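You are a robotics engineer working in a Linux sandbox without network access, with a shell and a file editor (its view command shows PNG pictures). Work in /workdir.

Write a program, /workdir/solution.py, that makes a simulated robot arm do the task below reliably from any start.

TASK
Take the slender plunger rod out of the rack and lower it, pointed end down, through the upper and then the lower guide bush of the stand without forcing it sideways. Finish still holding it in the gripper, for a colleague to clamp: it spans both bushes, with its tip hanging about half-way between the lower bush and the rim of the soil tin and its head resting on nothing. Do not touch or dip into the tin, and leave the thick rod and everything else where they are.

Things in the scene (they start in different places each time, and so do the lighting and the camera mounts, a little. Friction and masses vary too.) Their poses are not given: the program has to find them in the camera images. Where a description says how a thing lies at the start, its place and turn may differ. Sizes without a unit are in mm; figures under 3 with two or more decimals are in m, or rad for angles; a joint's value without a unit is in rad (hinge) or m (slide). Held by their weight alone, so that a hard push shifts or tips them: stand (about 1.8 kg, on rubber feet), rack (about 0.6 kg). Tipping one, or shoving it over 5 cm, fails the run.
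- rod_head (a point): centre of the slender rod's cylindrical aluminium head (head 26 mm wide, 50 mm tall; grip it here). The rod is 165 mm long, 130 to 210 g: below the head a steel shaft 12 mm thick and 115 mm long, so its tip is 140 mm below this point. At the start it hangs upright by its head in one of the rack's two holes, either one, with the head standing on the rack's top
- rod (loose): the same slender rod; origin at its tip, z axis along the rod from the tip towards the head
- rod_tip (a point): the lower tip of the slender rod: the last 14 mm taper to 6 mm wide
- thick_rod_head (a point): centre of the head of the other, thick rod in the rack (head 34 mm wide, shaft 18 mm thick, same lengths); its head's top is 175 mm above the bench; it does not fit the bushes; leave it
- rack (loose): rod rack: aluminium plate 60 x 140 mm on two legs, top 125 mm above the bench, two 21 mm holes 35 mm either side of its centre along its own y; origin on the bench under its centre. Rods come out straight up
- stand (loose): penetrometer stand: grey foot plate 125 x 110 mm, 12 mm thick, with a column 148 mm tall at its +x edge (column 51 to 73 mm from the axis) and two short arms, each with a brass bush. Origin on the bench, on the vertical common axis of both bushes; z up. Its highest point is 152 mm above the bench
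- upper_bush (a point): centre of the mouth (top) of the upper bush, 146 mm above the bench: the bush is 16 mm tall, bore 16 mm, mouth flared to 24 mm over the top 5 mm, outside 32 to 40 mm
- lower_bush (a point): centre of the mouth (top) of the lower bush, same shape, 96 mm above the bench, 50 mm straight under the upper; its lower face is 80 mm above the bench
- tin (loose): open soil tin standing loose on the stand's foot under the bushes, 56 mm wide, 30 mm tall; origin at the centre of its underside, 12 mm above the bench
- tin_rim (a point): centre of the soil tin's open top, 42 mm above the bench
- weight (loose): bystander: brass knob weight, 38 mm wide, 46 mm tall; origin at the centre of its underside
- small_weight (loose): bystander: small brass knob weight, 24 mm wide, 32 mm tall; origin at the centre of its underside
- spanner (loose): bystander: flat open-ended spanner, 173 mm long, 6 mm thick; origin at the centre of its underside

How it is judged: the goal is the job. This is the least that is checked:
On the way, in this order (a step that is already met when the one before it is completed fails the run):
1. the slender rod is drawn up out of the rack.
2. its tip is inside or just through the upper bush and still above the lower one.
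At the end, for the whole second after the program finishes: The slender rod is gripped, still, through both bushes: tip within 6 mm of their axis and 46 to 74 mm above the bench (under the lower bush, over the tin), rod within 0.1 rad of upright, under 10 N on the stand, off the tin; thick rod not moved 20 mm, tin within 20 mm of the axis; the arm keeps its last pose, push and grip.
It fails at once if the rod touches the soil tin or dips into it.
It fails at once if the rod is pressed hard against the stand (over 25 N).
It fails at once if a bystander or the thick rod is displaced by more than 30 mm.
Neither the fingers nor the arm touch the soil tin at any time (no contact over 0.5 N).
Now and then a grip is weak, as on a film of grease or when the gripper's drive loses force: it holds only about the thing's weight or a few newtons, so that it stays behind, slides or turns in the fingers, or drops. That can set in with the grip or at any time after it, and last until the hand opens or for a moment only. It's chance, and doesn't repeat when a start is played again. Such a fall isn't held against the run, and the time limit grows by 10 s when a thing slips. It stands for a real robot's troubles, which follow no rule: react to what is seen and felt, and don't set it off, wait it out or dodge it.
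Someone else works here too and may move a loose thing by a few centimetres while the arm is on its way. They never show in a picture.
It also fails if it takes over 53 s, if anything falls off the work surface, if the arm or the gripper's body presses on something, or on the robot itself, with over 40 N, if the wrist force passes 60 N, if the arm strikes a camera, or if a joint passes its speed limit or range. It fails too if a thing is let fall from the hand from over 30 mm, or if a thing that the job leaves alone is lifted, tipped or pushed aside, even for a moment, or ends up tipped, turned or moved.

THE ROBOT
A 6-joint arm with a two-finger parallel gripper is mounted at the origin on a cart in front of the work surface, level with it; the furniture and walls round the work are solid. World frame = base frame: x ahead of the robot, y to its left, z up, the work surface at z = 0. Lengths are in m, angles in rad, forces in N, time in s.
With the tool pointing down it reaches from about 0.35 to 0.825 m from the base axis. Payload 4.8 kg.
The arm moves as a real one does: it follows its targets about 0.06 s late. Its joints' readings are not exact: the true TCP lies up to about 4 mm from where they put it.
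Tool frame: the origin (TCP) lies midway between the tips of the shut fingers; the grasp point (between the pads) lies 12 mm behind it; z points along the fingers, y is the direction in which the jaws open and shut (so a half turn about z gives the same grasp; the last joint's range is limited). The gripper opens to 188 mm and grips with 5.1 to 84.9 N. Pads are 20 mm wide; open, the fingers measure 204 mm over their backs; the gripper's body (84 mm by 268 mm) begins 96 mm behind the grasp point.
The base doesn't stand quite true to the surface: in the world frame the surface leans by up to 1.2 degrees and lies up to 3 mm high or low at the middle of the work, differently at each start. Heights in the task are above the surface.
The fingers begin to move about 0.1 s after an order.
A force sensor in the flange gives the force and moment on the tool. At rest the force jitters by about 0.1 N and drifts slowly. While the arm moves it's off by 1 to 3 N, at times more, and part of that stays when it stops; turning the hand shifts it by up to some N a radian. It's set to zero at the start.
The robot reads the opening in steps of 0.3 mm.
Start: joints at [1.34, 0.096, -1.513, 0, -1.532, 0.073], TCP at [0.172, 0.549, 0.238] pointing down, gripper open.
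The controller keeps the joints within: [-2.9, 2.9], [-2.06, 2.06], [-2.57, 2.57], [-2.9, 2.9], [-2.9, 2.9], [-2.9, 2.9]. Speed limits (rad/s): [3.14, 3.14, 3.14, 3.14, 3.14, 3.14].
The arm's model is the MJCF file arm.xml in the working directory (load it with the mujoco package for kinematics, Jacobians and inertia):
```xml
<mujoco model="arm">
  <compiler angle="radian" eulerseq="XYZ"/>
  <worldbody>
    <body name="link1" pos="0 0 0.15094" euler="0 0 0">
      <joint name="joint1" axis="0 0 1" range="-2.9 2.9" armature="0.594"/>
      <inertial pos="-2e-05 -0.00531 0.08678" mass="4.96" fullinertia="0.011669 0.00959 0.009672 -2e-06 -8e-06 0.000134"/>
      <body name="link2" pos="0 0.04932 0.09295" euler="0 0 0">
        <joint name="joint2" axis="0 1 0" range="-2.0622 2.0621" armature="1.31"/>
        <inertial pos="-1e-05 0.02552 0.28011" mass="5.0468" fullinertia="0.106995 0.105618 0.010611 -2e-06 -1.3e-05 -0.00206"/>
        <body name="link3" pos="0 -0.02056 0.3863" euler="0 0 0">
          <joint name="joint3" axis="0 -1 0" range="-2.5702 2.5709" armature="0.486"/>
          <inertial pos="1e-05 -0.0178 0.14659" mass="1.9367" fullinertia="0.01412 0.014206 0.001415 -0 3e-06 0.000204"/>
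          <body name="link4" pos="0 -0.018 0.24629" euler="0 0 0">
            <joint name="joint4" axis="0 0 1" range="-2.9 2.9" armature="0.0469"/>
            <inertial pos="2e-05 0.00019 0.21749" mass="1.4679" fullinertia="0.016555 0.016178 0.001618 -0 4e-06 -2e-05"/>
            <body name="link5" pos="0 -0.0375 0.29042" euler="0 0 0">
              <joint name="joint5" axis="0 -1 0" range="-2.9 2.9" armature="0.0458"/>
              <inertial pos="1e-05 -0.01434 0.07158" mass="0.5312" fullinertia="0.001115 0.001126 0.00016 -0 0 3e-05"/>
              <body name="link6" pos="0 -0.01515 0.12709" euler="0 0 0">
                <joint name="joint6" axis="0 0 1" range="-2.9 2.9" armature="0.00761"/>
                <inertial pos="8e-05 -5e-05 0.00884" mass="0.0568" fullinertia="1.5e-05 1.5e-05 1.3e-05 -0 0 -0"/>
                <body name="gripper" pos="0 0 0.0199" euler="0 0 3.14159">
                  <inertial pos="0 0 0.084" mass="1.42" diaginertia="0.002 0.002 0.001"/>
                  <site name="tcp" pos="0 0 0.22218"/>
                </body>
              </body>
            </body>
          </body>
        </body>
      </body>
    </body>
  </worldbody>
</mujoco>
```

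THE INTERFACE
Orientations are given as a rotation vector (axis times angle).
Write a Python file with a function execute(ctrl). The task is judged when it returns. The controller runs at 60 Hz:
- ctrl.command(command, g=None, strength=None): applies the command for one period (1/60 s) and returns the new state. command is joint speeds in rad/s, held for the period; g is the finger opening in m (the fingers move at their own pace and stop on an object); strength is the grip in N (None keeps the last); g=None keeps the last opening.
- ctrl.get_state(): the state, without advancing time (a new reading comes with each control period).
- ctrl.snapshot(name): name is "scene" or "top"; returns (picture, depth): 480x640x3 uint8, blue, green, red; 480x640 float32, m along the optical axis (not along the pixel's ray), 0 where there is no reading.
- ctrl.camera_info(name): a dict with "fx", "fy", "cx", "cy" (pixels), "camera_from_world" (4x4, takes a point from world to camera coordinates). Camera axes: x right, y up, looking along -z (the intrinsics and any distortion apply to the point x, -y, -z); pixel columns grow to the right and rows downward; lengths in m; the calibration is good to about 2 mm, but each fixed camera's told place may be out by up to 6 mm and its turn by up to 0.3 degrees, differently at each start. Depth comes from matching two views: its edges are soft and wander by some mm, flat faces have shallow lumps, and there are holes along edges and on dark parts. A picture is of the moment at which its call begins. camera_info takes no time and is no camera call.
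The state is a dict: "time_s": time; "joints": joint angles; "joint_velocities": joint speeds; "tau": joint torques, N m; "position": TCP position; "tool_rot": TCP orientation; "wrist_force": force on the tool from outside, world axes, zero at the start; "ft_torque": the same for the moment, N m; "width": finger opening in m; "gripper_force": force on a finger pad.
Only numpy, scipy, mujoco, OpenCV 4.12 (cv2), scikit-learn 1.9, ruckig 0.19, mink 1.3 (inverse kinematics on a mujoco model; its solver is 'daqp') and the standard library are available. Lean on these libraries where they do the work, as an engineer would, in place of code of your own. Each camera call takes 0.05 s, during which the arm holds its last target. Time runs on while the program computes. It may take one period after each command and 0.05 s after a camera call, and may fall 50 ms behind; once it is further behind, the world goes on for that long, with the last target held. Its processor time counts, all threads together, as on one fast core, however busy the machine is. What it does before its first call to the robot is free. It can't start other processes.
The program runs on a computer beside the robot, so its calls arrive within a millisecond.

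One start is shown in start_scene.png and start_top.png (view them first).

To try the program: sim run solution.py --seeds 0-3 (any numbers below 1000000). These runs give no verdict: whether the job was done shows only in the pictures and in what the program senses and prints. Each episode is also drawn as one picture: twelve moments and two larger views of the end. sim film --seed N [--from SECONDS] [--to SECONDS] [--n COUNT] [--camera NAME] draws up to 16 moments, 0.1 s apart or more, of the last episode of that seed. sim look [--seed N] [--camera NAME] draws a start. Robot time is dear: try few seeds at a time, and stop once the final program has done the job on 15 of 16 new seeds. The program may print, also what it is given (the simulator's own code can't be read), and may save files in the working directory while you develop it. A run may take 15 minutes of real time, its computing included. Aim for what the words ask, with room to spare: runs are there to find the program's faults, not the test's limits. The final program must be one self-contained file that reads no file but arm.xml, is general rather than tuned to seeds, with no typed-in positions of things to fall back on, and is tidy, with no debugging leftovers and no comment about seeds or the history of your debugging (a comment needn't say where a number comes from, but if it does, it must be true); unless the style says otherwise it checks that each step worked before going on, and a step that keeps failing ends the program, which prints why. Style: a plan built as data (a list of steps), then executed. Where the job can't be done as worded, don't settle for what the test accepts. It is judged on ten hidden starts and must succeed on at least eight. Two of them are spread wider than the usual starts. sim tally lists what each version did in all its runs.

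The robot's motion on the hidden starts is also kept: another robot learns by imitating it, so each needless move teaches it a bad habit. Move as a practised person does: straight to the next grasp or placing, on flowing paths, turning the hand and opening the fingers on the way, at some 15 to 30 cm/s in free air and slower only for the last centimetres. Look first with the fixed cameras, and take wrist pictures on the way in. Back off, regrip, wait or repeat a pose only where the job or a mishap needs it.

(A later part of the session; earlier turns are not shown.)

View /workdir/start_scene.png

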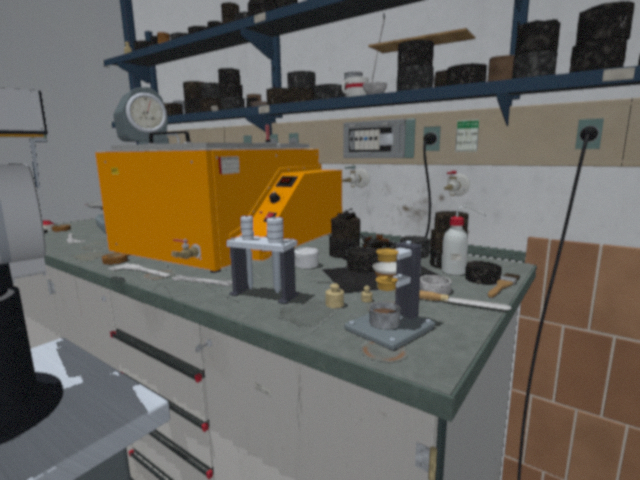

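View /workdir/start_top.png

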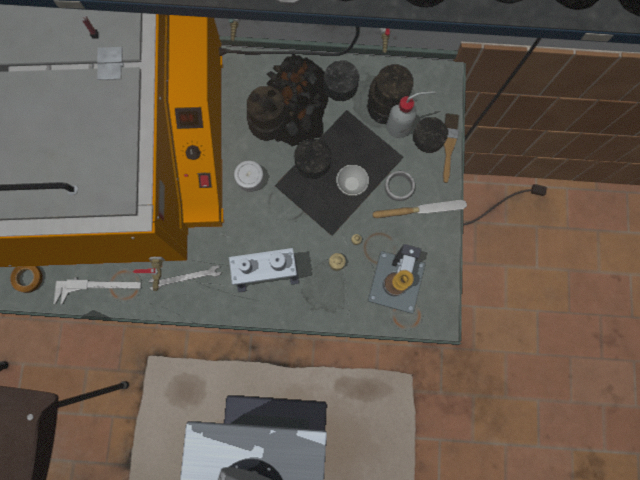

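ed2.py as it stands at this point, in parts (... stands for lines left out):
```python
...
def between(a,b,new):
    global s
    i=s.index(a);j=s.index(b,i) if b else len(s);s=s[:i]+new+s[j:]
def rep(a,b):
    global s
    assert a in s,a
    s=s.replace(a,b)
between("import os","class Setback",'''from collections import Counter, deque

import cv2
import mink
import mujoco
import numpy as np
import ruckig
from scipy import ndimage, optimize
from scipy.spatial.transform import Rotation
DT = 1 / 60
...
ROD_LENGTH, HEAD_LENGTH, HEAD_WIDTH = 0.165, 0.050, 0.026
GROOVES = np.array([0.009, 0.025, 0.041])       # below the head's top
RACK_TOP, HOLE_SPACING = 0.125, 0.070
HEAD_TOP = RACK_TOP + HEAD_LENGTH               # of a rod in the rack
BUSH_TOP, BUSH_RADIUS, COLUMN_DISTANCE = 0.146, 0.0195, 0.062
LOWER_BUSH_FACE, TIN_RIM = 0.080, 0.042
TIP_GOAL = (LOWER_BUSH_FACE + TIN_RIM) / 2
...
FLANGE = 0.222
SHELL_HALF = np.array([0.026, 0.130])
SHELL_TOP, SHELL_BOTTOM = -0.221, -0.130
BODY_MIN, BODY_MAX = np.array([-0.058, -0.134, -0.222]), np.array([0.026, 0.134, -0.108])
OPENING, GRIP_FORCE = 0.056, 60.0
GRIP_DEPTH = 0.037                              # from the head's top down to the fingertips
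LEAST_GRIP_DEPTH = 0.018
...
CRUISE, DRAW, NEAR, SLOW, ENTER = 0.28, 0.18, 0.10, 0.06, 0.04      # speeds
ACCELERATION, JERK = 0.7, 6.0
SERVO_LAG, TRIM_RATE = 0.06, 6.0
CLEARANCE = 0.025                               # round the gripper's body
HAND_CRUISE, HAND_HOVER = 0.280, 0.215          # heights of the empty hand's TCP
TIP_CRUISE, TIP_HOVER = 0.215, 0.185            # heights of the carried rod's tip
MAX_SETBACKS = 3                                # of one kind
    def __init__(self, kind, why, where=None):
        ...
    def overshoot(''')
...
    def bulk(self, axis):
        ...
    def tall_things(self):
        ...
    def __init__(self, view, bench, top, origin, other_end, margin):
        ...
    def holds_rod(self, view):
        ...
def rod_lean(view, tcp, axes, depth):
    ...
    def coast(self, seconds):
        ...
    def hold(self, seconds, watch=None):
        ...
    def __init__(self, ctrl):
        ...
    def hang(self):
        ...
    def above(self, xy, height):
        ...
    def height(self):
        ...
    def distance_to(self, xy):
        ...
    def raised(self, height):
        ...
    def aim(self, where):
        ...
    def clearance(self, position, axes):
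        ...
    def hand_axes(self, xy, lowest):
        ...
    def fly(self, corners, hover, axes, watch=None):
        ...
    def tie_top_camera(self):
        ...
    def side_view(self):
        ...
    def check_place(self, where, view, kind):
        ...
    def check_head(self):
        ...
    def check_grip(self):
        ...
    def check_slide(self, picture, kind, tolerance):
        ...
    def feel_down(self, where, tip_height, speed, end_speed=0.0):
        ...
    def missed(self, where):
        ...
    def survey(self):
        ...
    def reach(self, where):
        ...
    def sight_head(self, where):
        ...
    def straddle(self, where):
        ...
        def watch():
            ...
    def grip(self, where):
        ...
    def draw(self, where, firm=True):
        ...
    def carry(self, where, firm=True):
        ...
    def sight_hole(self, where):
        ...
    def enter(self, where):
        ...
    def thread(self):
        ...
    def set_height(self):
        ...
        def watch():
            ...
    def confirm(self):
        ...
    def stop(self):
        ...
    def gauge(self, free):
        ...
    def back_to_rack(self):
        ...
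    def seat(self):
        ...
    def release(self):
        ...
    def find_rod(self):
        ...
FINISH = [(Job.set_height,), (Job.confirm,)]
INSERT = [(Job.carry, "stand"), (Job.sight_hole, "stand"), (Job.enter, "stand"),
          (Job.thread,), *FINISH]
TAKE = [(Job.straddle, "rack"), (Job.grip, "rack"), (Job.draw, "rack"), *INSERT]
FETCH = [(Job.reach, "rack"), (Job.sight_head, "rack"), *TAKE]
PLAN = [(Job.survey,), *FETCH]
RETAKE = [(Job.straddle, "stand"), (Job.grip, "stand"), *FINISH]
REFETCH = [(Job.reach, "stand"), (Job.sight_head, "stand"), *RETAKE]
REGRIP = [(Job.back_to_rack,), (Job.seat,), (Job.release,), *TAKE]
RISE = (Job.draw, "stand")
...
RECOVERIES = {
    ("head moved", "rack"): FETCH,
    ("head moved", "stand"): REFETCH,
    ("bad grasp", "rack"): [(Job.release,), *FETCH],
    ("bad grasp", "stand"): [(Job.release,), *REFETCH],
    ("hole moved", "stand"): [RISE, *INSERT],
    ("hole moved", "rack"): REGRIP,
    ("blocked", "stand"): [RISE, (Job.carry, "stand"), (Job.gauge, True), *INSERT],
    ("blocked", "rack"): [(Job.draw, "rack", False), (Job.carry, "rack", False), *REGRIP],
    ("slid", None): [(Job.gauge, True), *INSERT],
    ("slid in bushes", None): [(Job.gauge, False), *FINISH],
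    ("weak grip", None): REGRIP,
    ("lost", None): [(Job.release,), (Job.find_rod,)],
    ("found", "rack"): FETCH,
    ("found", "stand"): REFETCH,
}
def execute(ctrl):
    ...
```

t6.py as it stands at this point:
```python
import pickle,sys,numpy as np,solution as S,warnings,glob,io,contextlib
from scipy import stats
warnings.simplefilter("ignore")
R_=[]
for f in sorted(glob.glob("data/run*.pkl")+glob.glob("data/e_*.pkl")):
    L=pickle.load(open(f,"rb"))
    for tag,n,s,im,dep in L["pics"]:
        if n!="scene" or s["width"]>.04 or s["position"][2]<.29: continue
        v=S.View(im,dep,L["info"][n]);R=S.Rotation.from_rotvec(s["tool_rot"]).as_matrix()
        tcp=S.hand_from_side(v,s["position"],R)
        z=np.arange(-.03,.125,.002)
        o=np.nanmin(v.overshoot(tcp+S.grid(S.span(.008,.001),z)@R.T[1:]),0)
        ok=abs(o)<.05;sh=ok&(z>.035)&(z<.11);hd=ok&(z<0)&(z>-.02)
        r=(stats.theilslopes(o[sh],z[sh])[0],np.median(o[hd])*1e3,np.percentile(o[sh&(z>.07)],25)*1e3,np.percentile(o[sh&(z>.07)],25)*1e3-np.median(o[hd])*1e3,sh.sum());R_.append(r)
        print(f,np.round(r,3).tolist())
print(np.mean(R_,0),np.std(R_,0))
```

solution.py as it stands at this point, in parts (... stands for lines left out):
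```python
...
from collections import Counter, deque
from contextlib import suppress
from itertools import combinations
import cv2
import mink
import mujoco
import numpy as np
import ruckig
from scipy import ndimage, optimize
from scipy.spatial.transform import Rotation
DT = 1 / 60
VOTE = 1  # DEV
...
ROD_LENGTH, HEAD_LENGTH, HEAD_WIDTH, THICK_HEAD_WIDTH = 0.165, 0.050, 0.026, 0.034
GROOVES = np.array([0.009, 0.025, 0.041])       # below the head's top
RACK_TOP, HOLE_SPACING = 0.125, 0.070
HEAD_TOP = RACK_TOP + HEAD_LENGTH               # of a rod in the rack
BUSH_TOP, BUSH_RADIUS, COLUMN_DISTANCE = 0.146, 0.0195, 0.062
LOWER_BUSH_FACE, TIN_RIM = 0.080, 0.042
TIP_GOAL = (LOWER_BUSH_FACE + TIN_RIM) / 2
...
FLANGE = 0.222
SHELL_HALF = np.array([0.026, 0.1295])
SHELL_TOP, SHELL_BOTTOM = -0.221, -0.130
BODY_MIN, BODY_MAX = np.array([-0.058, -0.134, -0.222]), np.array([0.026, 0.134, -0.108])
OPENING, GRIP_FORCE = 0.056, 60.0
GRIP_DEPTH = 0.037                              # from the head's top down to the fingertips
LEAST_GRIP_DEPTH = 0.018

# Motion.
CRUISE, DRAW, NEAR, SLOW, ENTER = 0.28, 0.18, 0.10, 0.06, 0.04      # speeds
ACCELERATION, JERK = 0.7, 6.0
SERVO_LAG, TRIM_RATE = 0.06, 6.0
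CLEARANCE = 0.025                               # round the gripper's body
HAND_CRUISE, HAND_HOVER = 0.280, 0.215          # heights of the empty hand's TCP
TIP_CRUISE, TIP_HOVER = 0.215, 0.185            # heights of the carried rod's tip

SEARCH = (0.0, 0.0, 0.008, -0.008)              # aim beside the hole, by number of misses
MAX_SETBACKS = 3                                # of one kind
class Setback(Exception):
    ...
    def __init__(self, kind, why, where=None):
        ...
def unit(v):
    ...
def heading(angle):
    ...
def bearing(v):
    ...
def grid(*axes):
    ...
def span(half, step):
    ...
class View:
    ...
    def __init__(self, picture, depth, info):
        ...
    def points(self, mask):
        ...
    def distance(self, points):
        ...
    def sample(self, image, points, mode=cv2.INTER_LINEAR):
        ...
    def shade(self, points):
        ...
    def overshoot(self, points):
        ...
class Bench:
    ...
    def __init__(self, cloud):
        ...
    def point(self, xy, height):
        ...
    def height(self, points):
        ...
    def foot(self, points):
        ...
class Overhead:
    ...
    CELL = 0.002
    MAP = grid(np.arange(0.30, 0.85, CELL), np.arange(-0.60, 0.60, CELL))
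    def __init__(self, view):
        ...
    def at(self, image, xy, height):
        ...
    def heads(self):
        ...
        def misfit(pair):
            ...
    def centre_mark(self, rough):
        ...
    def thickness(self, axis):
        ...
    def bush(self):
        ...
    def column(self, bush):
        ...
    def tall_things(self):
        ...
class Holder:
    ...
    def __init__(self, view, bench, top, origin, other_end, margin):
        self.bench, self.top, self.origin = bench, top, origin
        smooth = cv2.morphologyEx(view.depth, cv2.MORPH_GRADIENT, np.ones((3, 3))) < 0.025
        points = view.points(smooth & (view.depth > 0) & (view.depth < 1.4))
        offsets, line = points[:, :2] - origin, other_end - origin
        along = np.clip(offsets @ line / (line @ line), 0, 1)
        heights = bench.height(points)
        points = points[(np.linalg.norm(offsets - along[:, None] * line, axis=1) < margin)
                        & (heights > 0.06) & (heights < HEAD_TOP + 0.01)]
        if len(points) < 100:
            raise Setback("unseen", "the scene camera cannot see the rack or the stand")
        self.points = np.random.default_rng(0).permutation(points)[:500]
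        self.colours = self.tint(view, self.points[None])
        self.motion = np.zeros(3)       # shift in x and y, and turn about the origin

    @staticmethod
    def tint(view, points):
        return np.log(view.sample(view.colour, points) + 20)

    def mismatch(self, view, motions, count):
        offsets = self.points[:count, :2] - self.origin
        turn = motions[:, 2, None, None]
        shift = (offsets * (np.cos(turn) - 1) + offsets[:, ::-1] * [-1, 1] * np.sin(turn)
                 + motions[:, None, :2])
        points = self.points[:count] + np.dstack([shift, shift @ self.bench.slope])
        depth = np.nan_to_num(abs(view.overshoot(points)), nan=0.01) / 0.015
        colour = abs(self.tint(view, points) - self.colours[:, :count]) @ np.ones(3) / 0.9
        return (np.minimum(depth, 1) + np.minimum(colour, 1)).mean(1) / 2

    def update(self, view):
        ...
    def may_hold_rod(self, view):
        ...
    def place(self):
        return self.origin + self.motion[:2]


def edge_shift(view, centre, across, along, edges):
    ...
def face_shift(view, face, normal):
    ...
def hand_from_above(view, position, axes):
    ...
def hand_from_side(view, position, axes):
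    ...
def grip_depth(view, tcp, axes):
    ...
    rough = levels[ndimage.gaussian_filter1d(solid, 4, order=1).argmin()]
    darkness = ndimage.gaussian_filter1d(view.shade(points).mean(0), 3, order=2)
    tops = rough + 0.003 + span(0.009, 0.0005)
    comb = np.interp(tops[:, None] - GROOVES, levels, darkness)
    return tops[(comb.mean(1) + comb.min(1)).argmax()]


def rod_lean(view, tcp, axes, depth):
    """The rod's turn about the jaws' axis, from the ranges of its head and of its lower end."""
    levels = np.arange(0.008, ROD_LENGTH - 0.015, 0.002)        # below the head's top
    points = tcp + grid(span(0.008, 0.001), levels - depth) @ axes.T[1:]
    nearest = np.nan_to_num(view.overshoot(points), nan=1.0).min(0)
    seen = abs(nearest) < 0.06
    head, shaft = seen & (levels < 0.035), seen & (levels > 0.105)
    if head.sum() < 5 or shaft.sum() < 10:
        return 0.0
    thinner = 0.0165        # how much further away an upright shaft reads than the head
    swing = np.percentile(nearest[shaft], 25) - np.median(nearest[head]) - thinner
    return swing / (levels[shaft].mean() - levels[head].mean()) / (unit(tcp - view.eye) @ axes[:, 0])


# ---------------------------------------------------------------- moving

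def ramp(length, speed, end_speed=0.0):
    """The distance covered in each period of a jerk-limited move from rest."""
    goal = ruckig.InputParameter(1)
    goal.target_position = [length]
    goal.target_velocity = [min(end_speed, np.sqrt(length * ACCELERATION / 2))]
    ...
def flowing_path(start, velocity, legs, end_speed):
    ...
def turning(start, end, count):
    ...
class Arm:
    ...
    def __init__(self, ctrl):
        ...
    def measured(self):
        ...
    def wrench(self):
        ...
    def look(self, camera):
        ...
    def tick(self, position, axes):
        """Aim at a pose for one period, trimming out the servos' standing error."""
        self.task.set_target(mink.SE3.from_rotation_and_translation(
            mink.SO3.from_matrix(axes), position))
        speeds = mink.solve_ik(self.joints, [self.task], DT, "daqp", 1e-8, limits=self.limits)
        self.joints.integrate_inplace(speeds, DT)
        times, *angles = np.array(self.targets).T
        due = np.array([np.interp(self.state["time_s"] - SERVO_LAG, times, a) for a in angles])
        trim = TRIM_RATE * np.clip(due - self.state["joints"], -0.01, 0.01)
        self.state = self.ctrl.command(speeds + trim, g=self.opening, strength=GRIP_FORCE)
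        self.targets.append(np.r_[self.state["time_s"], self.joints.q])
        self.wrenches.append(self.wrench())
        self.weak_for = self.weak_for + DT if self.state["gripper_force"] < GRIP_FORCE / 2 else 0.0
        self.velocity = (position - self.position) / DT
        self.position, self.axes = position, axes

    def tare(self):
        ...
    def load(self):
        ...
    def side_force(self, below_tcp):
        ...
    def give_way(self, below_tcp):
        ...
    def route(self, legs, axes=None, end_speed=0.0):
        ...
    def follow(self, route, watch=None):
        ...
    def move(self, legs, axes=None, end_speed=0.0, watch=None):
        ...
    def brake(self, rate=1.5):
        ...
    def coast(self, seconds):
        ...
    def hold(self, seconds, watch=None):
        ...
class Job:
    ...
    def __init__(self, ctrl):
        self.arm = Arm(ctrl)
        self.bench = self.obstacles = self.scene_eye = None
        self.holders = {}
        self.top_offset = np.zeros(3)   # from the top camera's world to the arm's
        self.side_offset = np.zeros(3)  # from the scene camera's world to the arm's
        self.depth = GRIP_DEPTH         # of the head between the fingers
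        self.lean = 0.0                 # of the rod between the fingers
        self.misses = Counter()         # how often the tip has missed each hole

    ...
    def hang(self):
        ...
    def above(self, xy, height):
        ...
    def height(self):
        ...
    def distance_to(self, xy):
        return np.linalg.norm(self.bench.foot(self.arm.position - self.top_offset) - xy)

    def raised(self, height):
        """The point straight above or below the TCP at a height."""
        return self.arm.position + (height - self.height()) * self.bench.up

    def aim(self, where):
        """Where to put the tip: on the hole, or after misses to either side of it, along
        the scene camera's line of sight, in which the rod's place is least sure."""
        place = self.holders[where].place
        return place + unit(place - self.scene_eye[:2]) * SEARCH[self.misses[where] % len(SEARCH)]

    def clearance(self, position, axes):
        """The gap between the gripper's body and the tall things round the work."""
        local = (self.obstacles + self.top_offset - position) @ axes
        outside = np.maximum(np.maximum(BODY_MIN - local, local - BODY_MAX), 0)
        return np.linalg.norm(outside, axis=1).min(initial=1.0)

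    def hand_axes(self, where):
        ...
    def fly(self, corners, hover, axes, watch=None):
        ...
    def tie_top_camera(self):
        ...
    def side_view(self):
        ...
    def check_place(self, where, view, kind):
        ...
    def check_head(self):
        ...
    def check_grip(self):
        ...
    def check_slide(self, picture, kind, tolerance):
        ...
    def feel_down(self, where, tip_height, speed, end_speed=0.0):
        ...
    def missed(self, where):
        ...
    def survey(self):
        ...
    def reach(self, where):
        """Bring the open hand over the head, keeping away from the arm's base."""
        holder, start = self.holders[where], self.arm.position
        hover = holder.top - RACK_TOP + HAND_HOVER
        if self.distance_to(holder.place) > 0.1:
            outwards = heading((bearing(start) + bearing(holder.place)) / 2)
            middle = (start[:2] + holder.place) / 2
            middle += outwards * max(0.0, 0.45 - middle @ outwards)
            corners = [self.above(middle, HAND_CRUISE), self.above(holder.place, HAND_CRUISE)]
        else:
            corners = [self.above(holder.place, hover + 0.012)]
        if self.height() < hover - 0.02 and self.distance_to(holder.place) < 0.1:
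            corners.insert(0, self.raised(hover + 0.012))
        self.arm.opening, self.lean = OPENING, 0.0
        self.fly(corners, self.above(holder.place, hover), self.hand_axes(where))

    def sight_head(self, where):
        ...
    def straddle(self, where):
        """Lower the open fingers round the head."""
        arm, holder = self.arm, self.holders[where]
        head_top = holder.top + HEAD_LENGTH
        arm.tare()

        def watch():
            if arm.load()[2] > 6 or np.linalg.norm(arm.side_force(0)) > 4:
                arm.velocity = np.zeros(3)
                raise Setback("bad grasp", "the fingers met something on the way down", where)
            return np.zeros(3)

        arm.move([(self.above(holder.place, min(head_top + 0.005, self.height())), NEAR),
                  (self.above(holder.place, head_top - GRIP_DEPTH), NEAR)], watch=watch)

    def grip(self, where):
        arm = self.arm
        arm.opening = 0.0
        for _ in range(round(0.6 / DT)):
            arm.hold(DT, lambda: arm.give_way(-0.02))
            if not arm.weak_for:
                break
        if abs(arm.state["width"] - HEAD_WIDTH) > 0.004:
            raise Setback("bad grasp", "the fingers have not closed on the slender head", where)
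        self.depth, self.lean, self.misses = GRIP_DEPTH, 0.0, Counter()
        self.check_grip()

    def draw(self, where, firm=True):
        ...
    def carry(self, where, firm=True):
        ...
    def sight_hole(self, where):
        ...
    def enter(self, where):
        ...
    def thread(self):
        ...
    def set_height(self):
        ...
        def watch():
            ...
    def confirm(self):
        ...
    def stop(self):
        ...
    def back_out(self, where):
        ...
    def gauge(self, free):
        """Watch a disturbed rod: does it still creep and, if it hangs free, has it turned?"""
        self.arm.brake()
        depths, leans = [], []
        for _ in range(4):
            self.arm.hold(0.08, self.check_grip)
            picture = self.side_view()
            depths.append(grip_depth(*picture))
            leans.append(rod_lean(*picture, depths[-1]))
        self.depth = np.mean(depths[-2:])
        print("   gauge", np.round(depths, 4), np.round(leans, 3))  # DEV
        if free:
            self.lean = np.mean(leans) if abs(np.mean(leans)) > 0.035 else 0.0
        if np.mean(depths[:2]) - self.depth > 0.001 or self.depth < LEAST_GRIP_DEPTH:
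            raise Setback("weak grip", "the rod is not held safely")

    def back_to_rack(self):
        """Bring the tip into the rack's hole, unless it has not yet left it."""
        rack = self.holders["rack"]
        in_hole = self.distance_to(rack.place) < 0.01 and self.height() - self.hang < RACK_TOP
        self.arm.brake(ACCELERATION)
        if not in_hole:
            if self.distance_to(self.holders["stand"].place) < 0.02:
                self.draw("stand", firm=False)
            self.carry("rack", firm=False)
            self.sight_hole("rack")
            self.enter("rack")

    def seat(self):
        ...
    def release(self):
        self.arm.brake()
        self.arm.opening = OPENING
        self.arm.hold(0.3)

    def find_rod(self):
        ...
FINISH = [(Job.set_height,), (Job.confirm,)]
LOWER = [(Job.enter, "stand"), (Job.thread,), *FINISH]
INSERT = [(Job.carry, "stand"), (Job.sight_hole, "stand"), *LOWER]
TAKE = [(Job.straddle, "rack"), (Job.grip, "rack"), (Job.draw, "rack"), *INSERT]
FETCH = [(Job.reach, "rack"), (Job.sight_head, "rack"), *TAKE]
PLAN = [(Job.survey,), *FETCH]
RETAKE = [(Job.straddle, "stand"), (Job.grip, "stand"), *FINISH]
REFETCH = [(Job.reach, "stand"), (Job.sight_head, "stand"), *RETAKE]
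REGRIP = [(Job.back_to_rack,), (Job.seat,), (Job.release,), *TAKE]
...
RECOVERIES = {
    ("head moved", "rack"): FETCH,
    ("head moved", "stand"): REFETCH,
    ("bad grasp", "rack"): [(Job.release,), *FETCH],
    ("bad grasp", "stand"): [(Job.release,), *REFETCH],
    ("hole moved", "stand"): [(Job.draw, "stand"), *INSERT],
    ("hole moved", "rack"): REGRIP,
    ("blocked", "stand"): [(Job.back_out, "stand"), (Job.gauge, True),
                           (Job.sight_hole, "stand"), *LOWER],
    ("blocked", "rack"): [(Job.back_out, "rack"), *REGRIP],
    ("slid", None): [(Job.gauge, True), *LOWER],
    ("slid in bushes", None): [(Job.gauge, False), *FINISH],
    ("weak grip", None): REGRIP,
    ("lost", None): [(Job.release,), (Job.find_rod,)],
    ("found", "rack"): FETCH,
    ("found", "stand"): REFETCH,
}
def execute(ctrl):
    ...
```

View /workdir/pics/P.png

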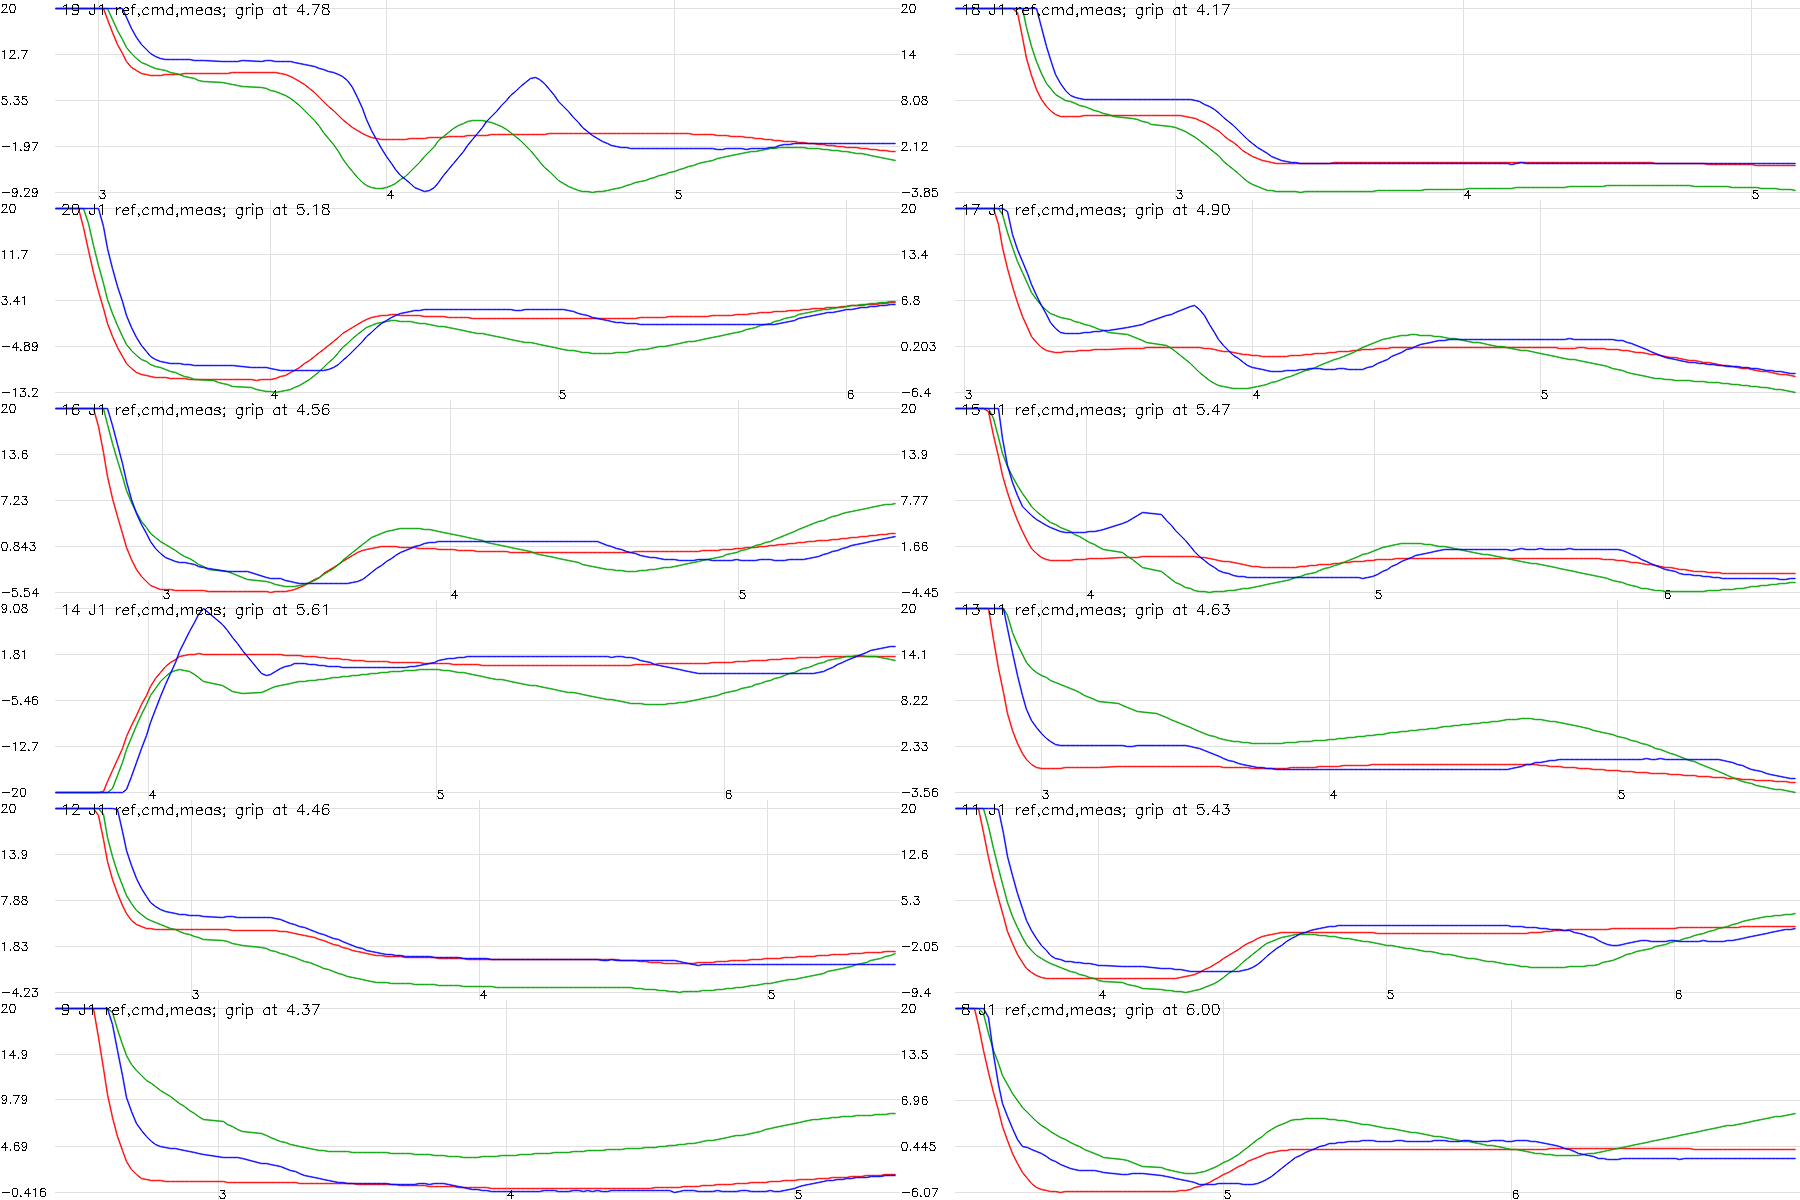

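```bash
cd /workdir; cat > ed6.py <<'E'
exec(open("ed2.py").read().split('between("import os"')[0])
rep("SERVO_LAG, TRIM_RATE = 0.06, 6.0","SERVO_LAG, TRIM_RATE = 0.06, 4.0");rep('self.state["joints"], -0.01, 0.01)','self.state["joints"], -0.005, 0.005)')
between("def rod_lean","# ---------------------------------------------------------------- moving",'''def rod_swing(view, tcp, axes, depth):
    """The rod's shift along the pads at the TCP, and its turn about the jaws' axis.

    Both lie along the line of sight, so they come from the ranges of head and shaft.
    """
    levels = np.arange(0.008, ROD_LENGTH - 0.015, 0.002)        # below the head's top
    points = tcp + grid(span(0.008, 0.001), levels - depth) @ axes.T[1:]
    nearest = np.nan_to_num(view.overshoot(points), nan=1.0).min(0)
    seen = abs(nearest) < 0.06
    head, shaft = seen & (levels < 0.035), seen & (levels > 0.105)
    if head.sum() < 5 or shaft.sum() < 10:
        return 0.0, 0.0
    # Soft edges make the thin shaft read further off than the head, by about 2 % of the range.
    ranges = np.array([np.median(nearest[head]),
                       np.percentile(nearest[shaft], 25) - 0.021 * view.distance(tcp)])
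    shifts = (ranges + HEAD_WIDTH / 2) / (unit(tcp - view.eye) @ axes[:, 0])
    lean, shift = np.polyfit([levels[head].mean() - depth, levels[shaft].mean() - depth], shifts, 1)
    return shift, lean


''')
rep('''        self.lean = 0.0                 # of the rod between the fingers
''','''        self.shift = self.lean = 0.0    # of the rod between the fingers
''')
between("    def aim(","    def clearance",'''    def aim(self, where):
        """Where the TCP puts the tip over the hole. After misses it tries either side, along
        the scene camera's line of sight, in which the rod's place is least sure."""
        place = self.holders[where].place
        search = SEARCH[self.misses[where] % len(SEARCH)]
        return place + unit(place - self.scene_eye[:2]) * search - self.arm.axes[:2, 0] * self.shift

''')
rep("self.arm.opening, self.lean = OPENING, 0.0","self.arm.opening = OPENING")
rep("self.depth, self.lean, self.misses = GRIP_DEPTH, 0.0, Counter()","self.depth, self.misses = GRIP_DEPTH, Counter()")
rep('''head_top - GRIP_DEPTH), NEAR)], watch=watch)''','''head_top - GRIP_DEPTH), NEAR)],
                 self.hand_axes(where), watch=watch)''')
rep('''        self.arm.opening = OPENING
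        self.arm.hold(0.3)''','''        self.arm.opening, self.shift, self.lean = OPENING, 0.0, 0.0
        self.arm.hold(0.3)''')
rep("depths, leans = [], []","depths, swings = [], []");rep("leans.append(rod_lean(","swings.append(rod_swing(")
rep("np.round(leans, 3)","np.round(np.mean(swings, 0), 4)")
rep('''        if free:
            self.lean = np.mean(leans) if abs(np.mean(leans)) > 0.035 else 0.0
''','''        if free:
            shift, lean = np.mean(swings, axis=0)
            self.shift, self.lean = shift * (abs(shift) > 0.002), lean * (abs(lean) > 0.03)
''')
rep('''        in_hole = self.distance_to(rack.place) < 0.01 and''','''        in_hole = self.distance_to(rack.place) < 0.015 and''')
open("solution.py","w").write(s)
E
python ed6.py; cat > t6.py <<'E'
import pickle,sys,numpy as np,solution as S,glob
for f in sorted(glob.glob("data/run*.pkl")+glob.glob("data/e_*.pkl")):
    L=pickle.load(open(f,"rb"));o=[]
    for tag,n,s,im,dep in L["pics"]:
        if n!="scene" or not .02<s["width"]<.04 or s["position"][2]<.29: continue
        v=S.View(im,dep,L["info"][n]);R=S.Rotation.from_rotvec(s["tool_rot"]).as_matrix()
        tcp=S.hand_from_side(v,s["position"],R);a,b=S.rod_swing(v,tcp,R,S.grip_depth(v,tcp,R));o.append("%.1f/%.3f"%(a*1e3,b))
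    if o:print(f,round(v.distance(tcp),2),*o[:12])
E
python t6.py
```

```text
data/e_458.pkl 0.66 -0.5/0.007 -2.4/0.028 -0.8/0.026
data/e_460.pkl 0.67 4.3/0.036 4.4/0.011
data/e_523.pkl 0.85 -1.3/0.043 -1.1/-0.016 -2.6/-0.025
data/run10.pkl 0.91 1.1/0.030
data/run11.pkl 0.79 0.9/-0.000
data/run12.pkl 0.71 -1.9/-0.017
data/run13.pkl 0.61 -0.9/-0.022
data/run14.pkl 0.64 -2.0/0.011 -0.8/-0.008
data/run15.pkl 0.75 -1.2/0.011 -0.3/0.022
data/run16.pkl 0.7 0.6/0.019 0.2/0.018 0.8/0.009 0.5/0.005 0.7/0.001 1.0/0.061 -0.0/0.067 0.3/0.027 0.2/-0.005 0.9/0.018 1.2/0.072 0.1/0.004
data/run17.pkl 0.58 -0.8/-0.030
data/run18.pkl 0.62 0.5/-0.018 -0.8/-0.026 -0.3/-0.020 0.5/-0.027 0.0/-0.026 -0.3/-0.030 1.1/-0.034 -0.5/-0.026 -0.3/-0.035 -3.0/-0.112 -3.2/-0.110 -3.3/-0.115
data/run19.pkl 0.67 -0.5/-0.006 0.7/0.097 -0.4/0.016
data/run20.pkl 0.6 0.7/-0.120 0.2/-0.112 0.8/-0.112 0.2/-0.105 0.2/-0.111 1.2/-0.118
data/run4.pkl 0.77 0.5/0.017
data/run5.pkl 0.56 -1.2/-0.038
data/run6.pkl 0.85 -0.3/0.057
data/run7.pkl 0.71 -3.3/-0.004
data/run8.pkl 0.8 -0.7/0.029
data/run9.pkl 0.7 -0.1/0.006
```

```bash
cd /workdir; cat > ed7.py <<'E'
exec(open("ed2.py").read().split('between("import os"')[0])
rep("by about 2 % of the range.","the more so from afar.");rep("0.021 * view.distance(tcp)])","0.028 * view.distance(tcp) ** 2])");rep("abs(lean) > 0.03)","abs(lean) > 0.04)")
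open("solution.py","w").write(s)
E
python ed7.py; cat > t12.py <<'E'
import pickle,glob,numpy as np,solution as S,io,contextlib,re
np.set_printoptions(precision=1,suppress=True,linewidth=200)
D=[]
for f in sorted(glob.glob("data/run*.pkl")):
    L=pickle.load(open(f,"rb"));V=lambda p:S.View(*p[3:],L["info"][p[1]]);Rm=lambda p:S.Rotation.from_rotvec(p[2]["tool_rot"]).as_matrix()
    T=S.Overhead(V(L["pics"][0]));(a,b),c=T.heads(),T.bush();sc=[p for p in L["pics"] if p[1]=="scene"];tp=[p for p in L["pics"] if p[1]=="top" and p[2]["time_s"]>1][0]
    off=(S.hand_from_side(V(sc[1]),sc[1][2]["position"],Rm(sc[1]))-sc[1][2]["position"])-(S.hand_from_above(V(tp),tp[2]["position"],Rm(tp))-tp[2]["position"])
    D.append(dict(f=f,bench=T.bench,ref=V(sc[0]),cur=V(sc[1]),off=off,rack=(a,b,.055,.125),stand=(c,T.column(c),.035,.146)))
rg=np.random.default_rng(1)
for w in("rack","stand"):
  for A in D:
    for B in D:
        d=B[w][0]-A[w][0];t=S.bearing(B[w][1]-B[w][0])-S.bearing(A[w][1]-A[w][0]);t=(t+np.pi)%(2*np.pi)-np.pi
        if A is B or np.linalg.norm(d)>.07 or abs(t)>.3:continue
        H=S.Holder(A["ref"],A["bench"],A[w][3],A[w][0]+A["off"][:2],A[w][1]+A["off"][:2],A[w][2])
        H.points[:,2]+=B["bench"].point(B[w][0],0)[2]+B["off"][2]-A["bench"].point(B[w][0],0)[2]-A["off"][2]
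        true=d+(B["off"]-A["off"])[:2];H.motion=np.r_[true+S.heading(rg.uniform(0,7))*rg.uniform(.015,.05),0];o=io.StringIO()
        with contextlib.redirect_stdout(o):
            try:H.update(B["cur"])
            except S.Setback:print("GONE")
        print(w,A["f"][8:-4],B["f"][8:-4],"d",d*1e3,"turn %.2f"%t,"err",(H.motion[:2]-true)*1e3,o.getvalue().split("]")[1].replace("\n"," "))
E
python t12.py
```

```text
rack 11 4 d [44.5 -7.2] turn 0.26 err [ 3.4 -0.6]  0.79 0.28 True 
rack 12 5 d [16.7 31.3] turn -0.11 err [ 5.7 -2.2]  0.81 0.38 True 
rack 14 16 d [-16.1   0.9] turn 0.13 err [0.9 6.4]  0.83 0.47 True 
rack 15 2 d [-11.7  68.5] turn -0.13 err [-0.1 -0.8]  0.83 0.39 True 
rack 16 14 d [16.1 -0.9] turn -0.13 err [ 1.8 -2.4]  0.69 0.37 True 
rack 17 3 d [-51.2  25.9] turn -0.21 err [1.  0.4]  0.89 0.48 True 
rack 17 7 d [ 46.2 -50.8] turn 0.11 err [-3.6  0.5]  0.91 0.32 True 
rack 2 15 d [ 11.7 -68.5] turn 0.13 err [1.8 1.3]  0.78 0.38 True 
rack 3 17 d [ 51.2 -25.9] turn 0.21 err [ 0.2 -0.5]  0.76 0.38 True 
rack 4 11 d [-44.5   7.2] turn -0.26 err [-3.5  0.9]  0.72 0.37 True 
rack 5 12 d [-16.7 -31.3] turn 0.11 err [-3.2  1.7]  0.85 0.43 True 
rack 7 17 d [-46.2  50.8] turn -0.11 err [ 6.3 -0.4]  0.86 0.28 True 
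stand 0 11 d [-49.   30.3] turn -0.03 err [-1.6 -1.5]  0.8 0.48 True 
stand 0 15 d [-43.9 -41.3] turn 0.03 err [-0.7 -5.9]  0.85 0.55 True 
stand 0 4 d [ 30.7 -57.4] turn 0.00 err [ 0.1 -0.8]  0.85 0.36 True 
stand 0 6 d [46.6 51.1] turn 0.24 err [1.  2.4]  0.67 0.26 True 
stand 1 3 d [13.6 -3. ] turn -0.24 err [-1.4  2.3]  0.89 0.41 True 
stand 10 6 d [-53.   -3.3] turn 0.24 err [ 4.7 16. ]  0.92 0.42 True 
stand 11 0 d [ 49.  -30.3] turn 0.03 err [1.2 0.2]  0.85 0.42 True 
stand 11 2 d [44.8 45.3] turn 0.10 err [1.9 0.7]  0.73 0.3 True 
stand 12 16 d [-32.2 -41.1] turn 0.17 err [0.1 7.3]  0.93 0.26 True 
stand 12 19 d [-66.7  -3.9] turn 0.03 err [-0.8  0.6]  0.73 0.26 True 
stand 12 7 d [-38.5  -9.8] turn 0.14 err [-3.8  1.1]  0.78 0.3 True 
stand 13 16 d [47.1 15.4] turn 0.03 err [0.5 8.6]  0.83 0.29 True 
stand 13 18 d [ 27.3 -45.1] turn -0.10 err [0.3 1.6]  0.91 0.36 True 
stand 13 19 d [12.5 52.6] turn -0.10 err [0.  1.6]  0.93 0.29 True 
stand 13 20 d [-21.9 -40.8] turn 0.21 err [-2.2  5. ]  0.86 0.44 True 
stand 13 7 d [40.8 46.7] turn 0.00 err [-4.9  1.4]  0.69 0.24 True 
stand 15 0 d [43.9 41.3] turn -0.03 err [-1.8  3.8]  0.9 0.49 True 
stand 16 12 d [32.2 41.1] turn -0.17 err [-0.8 -6.6]  0.74 0.3 True 
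stand 16 13 d [-47.1 -15.4] turn -0.03 err [-0.2 -6.7]  0.84 0.25 True 
stand 16 18 d [-19.7 -60.6] turn -0.14 err [-1.7 -7.5]  0.83 0.39 True 
stand 16 19 d [-34.6  37.2] turn -0.14 err [-3.4 -9.5]  0.71 0.27 True 
stand 16 3 d [-31.5  57.1] turn 0.21 err [ 0.4 -3.7]  0.86 0.32 True 
stand 16 7 d [-6.3 31.2] turn -0.03 err [-5.1 -6.4]  0.79 0.3 True 
stand 17 20 d [ 23.1 -11.8] turn -0.14 err [0.8 3.7]  0.84 0.36 True 
stand 18 13 d [-27.3  45.1] turn 0.10 err [ 0.8 -1.6]  0.78 0.41 True 
stand 18 16 d [19.7 60.6] turn 0.14 err [-0.8  5.8]  0.87 0.47 True 
stand 18 5 d [-62.6 -15.3] turn 0.14 err [3.1 2.8]  0.96 0.38 True 
stand 19 12 d [66.7  3.9] turn -0.03 err [0.5 0.1]  0.86 0.27 True 
stand 19 13 d [-12.5 -52.6] turn 0.10 err [-0.1 -0.5]  0.89 0.24 True 
stand 19 16 d [ 34.6 -37.2] turn 0.14 err [-0.1  7.4]  0.91 0.27 True 
stand 19 7 d [28.2 -5.9] turn 0.10 err [-3.6  2.3]  0.74 0.28 True 
stand 2 11 d [-44.8 -45.3] turn -0.10 err [-0.8 -1. ]  0.76 0.37 True 
stand 2 6 d [ 50.9 -24.5] turn 0.17 err [2.3 3.9]  0.82 0.25 True 
stand 20 13 d [21.9 40.8] turn -0.21 err [ 0.7 -6.1]  0.59 0.41 True 
stand 20 17 d [-23.1  11.8] turn 0.14 err [ 0.8 -3.5]  0.71 0.39 True 
stand 20 5 d [-13.4 -19.7] turn -0.17 err [ 4.2 -1.3]  0.87 0.45 True 
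stand 3 1 d [-13.6   3. ] turn 0.24 err [ 0.4 -0.9]  0.83 0.56 True 
stand 3 16 d [ 31.5 -57.1] turn -0.21 err [-0.8  2.6]  0.87 0.36 True 
stand 3 7 d [ 25.2 -25.9] turn -0.24 err [-5.1 -2.8]  0.69 0.38 True 
stand 3 9 d [ 56.6 -22.5] turn 0.14 err [ 2.3 -0.8]  0.86 0.57 True 
stand 4 0 d [-30.7  57.4] turn 0.00 err [ 0.1 -0.5]  0.87 0.35 True 
stand 5 18 d [62.6 15.3] turn -0.14 err [-3.2 -3.5]  0.68 0.38 True 
stand 5 20 d [13.4 19.7] turn 0.17 err [-3.9  2. ]  0.83 0.48 True 
stand 6 0 d [-46.6 -51.1] turn -0.24 err [0.  1.1]  0.77 0.25 True 
stand 6 10 d [53.   3.3] turn -0.24 err [ -2.7 -10.4]  0.96 0.38 True 
stand 6 2 d [-50.9  24.5] turn -0.17 err [-2.6 -2.2]  0.6 0.32 True 
stand 7 12 d [38.5  9.8] turn -0.14 err [ 4.  -0.5]  0.83 0.36 True 
stand 7 13 d [-40.8 -46.7] turn 0.00 err [ 5.2 -0.9]  0.89 0.28 True 
stand 7 16 d [  6.3 -31.2] turn 0.03 err [2.7 4.5]  0.91 0.32 True 
stand 7 19 d [-28.2   5.9] turn -0.10 err [ 2.1 -2.9]  0.78 0.32 True 
stand 7 3 d [-25.2  25.9] turn 0.24 err [3.1 6.1]  0.82 0.42 True 
stand 9 3 d [-56.6  22.5] turn -0.14 err [-0.1  3.4]  0.72 0.48 True
```

```bash
cd /workdir; cat > ed8.py <<'E'
exec(open("ed2.py").read().split('between("import os"')[0])
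rep('''        self.motion = np.zeros(3)       # shift in x and y, and turn about the origin
''','''        self.pivot = self.points[:, :2].mean(0)
        self.motion = np.zeros(3)       # shift in x and y, and turn about the pivot
''')
between("    def mismatch","        points = self.points[:count] +",'''    def shifts(self, xy, motions):
        """How far each of the motions carries each of the points."""
        offsets, turn = xy - self.pivot, motions[:, 2, None, None]
        return (offsets * (np.cos(turn) - 1) + offsets[:, ::-1] * [-1, 1] * np.sin(turn)
                + motions[:, None, :2])

    def mismatch(self, view, motions, count):
        """From 0 to 1 for each motion, over the first `count` points."""
        shift = self.shifts(self.points[:count, :2], motions)
''')
rep("return self.origin + self.motion[:2]","return self.origin + self.shifts(self.origin[None], self.motion[None])[0, 0]")
open("solution.py","w").write(s)
E
python ed8.py; sed -i 's/(H.motion\[:2\]-true)/(H.place-H.origin-true)/' t12.py; python t12.py > o.txt; python - <<'E'
import re,numpy as np
L=open("/workdir/o.txt").read().split("\n");E=[]
for l in L:
    m=re.search(r"err \[(.*?)\]",l)
    if m:
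        e=np.linalg.norm([float(x) for x in m[1].split()]);E.append(e)
        if e>6.5:print(l)
    elif l:print(l)
print(np.percentile(E,[50,90,100]))
E
```

```text
rack 12 5 d [16.7 31.3] turn -0.11 err [ 6.6 -2. ]  0.81 0.38 True 
stand 10 6 d [-53.   -3.3] turn 0.24 err [ 4.2 14.8]  0.92 0.42 True 
stand 12 16 d [-32.2 -41.1] turn 0.17 err [0.4 7. ]  0.93 0.26 True 
stand 13 16 d [47.1 15.4] turn 0.03 err [0.1 7.7]  0.83 0.29 True 
stand 13 20 d [-21.9 -40.8] turn 0.21 err [-2.   6.4]  0.86 0.44 True 
stand 16 12 d [32.2 41.1] turn -0.17 err [-0.8 -8. ]  0.74 0.3 True 
stand 16 18 d [-19.7 -60.6] turn -0.14 err [-1.9 -7.6]  0.83 0.39 True 
stand 16 19 d [-34.6  37.2] turn -0.14 err [-2.6 -8.7]  0.71 0.27 True 
stand 16 7 d [-6.3 31.2] turn -0.03 err [-5.1 -5.8]  0.79 0.3 True 
stand 19 16 d [ 34.6 -37.2] turn 0.14 err [0.5 7.4]  0.91 0.27 True 
stand 6 10 d [53.   3.3] turn -0.24 err [-1.5 -6.8]  0.96 0.38 True 
stand 7 3 d [-25.2  25.9] turn 0.24 err [3.5 5.8]  0.82 0.42 True 
[ 4.06512678  7.29523664 15.38440769]
```

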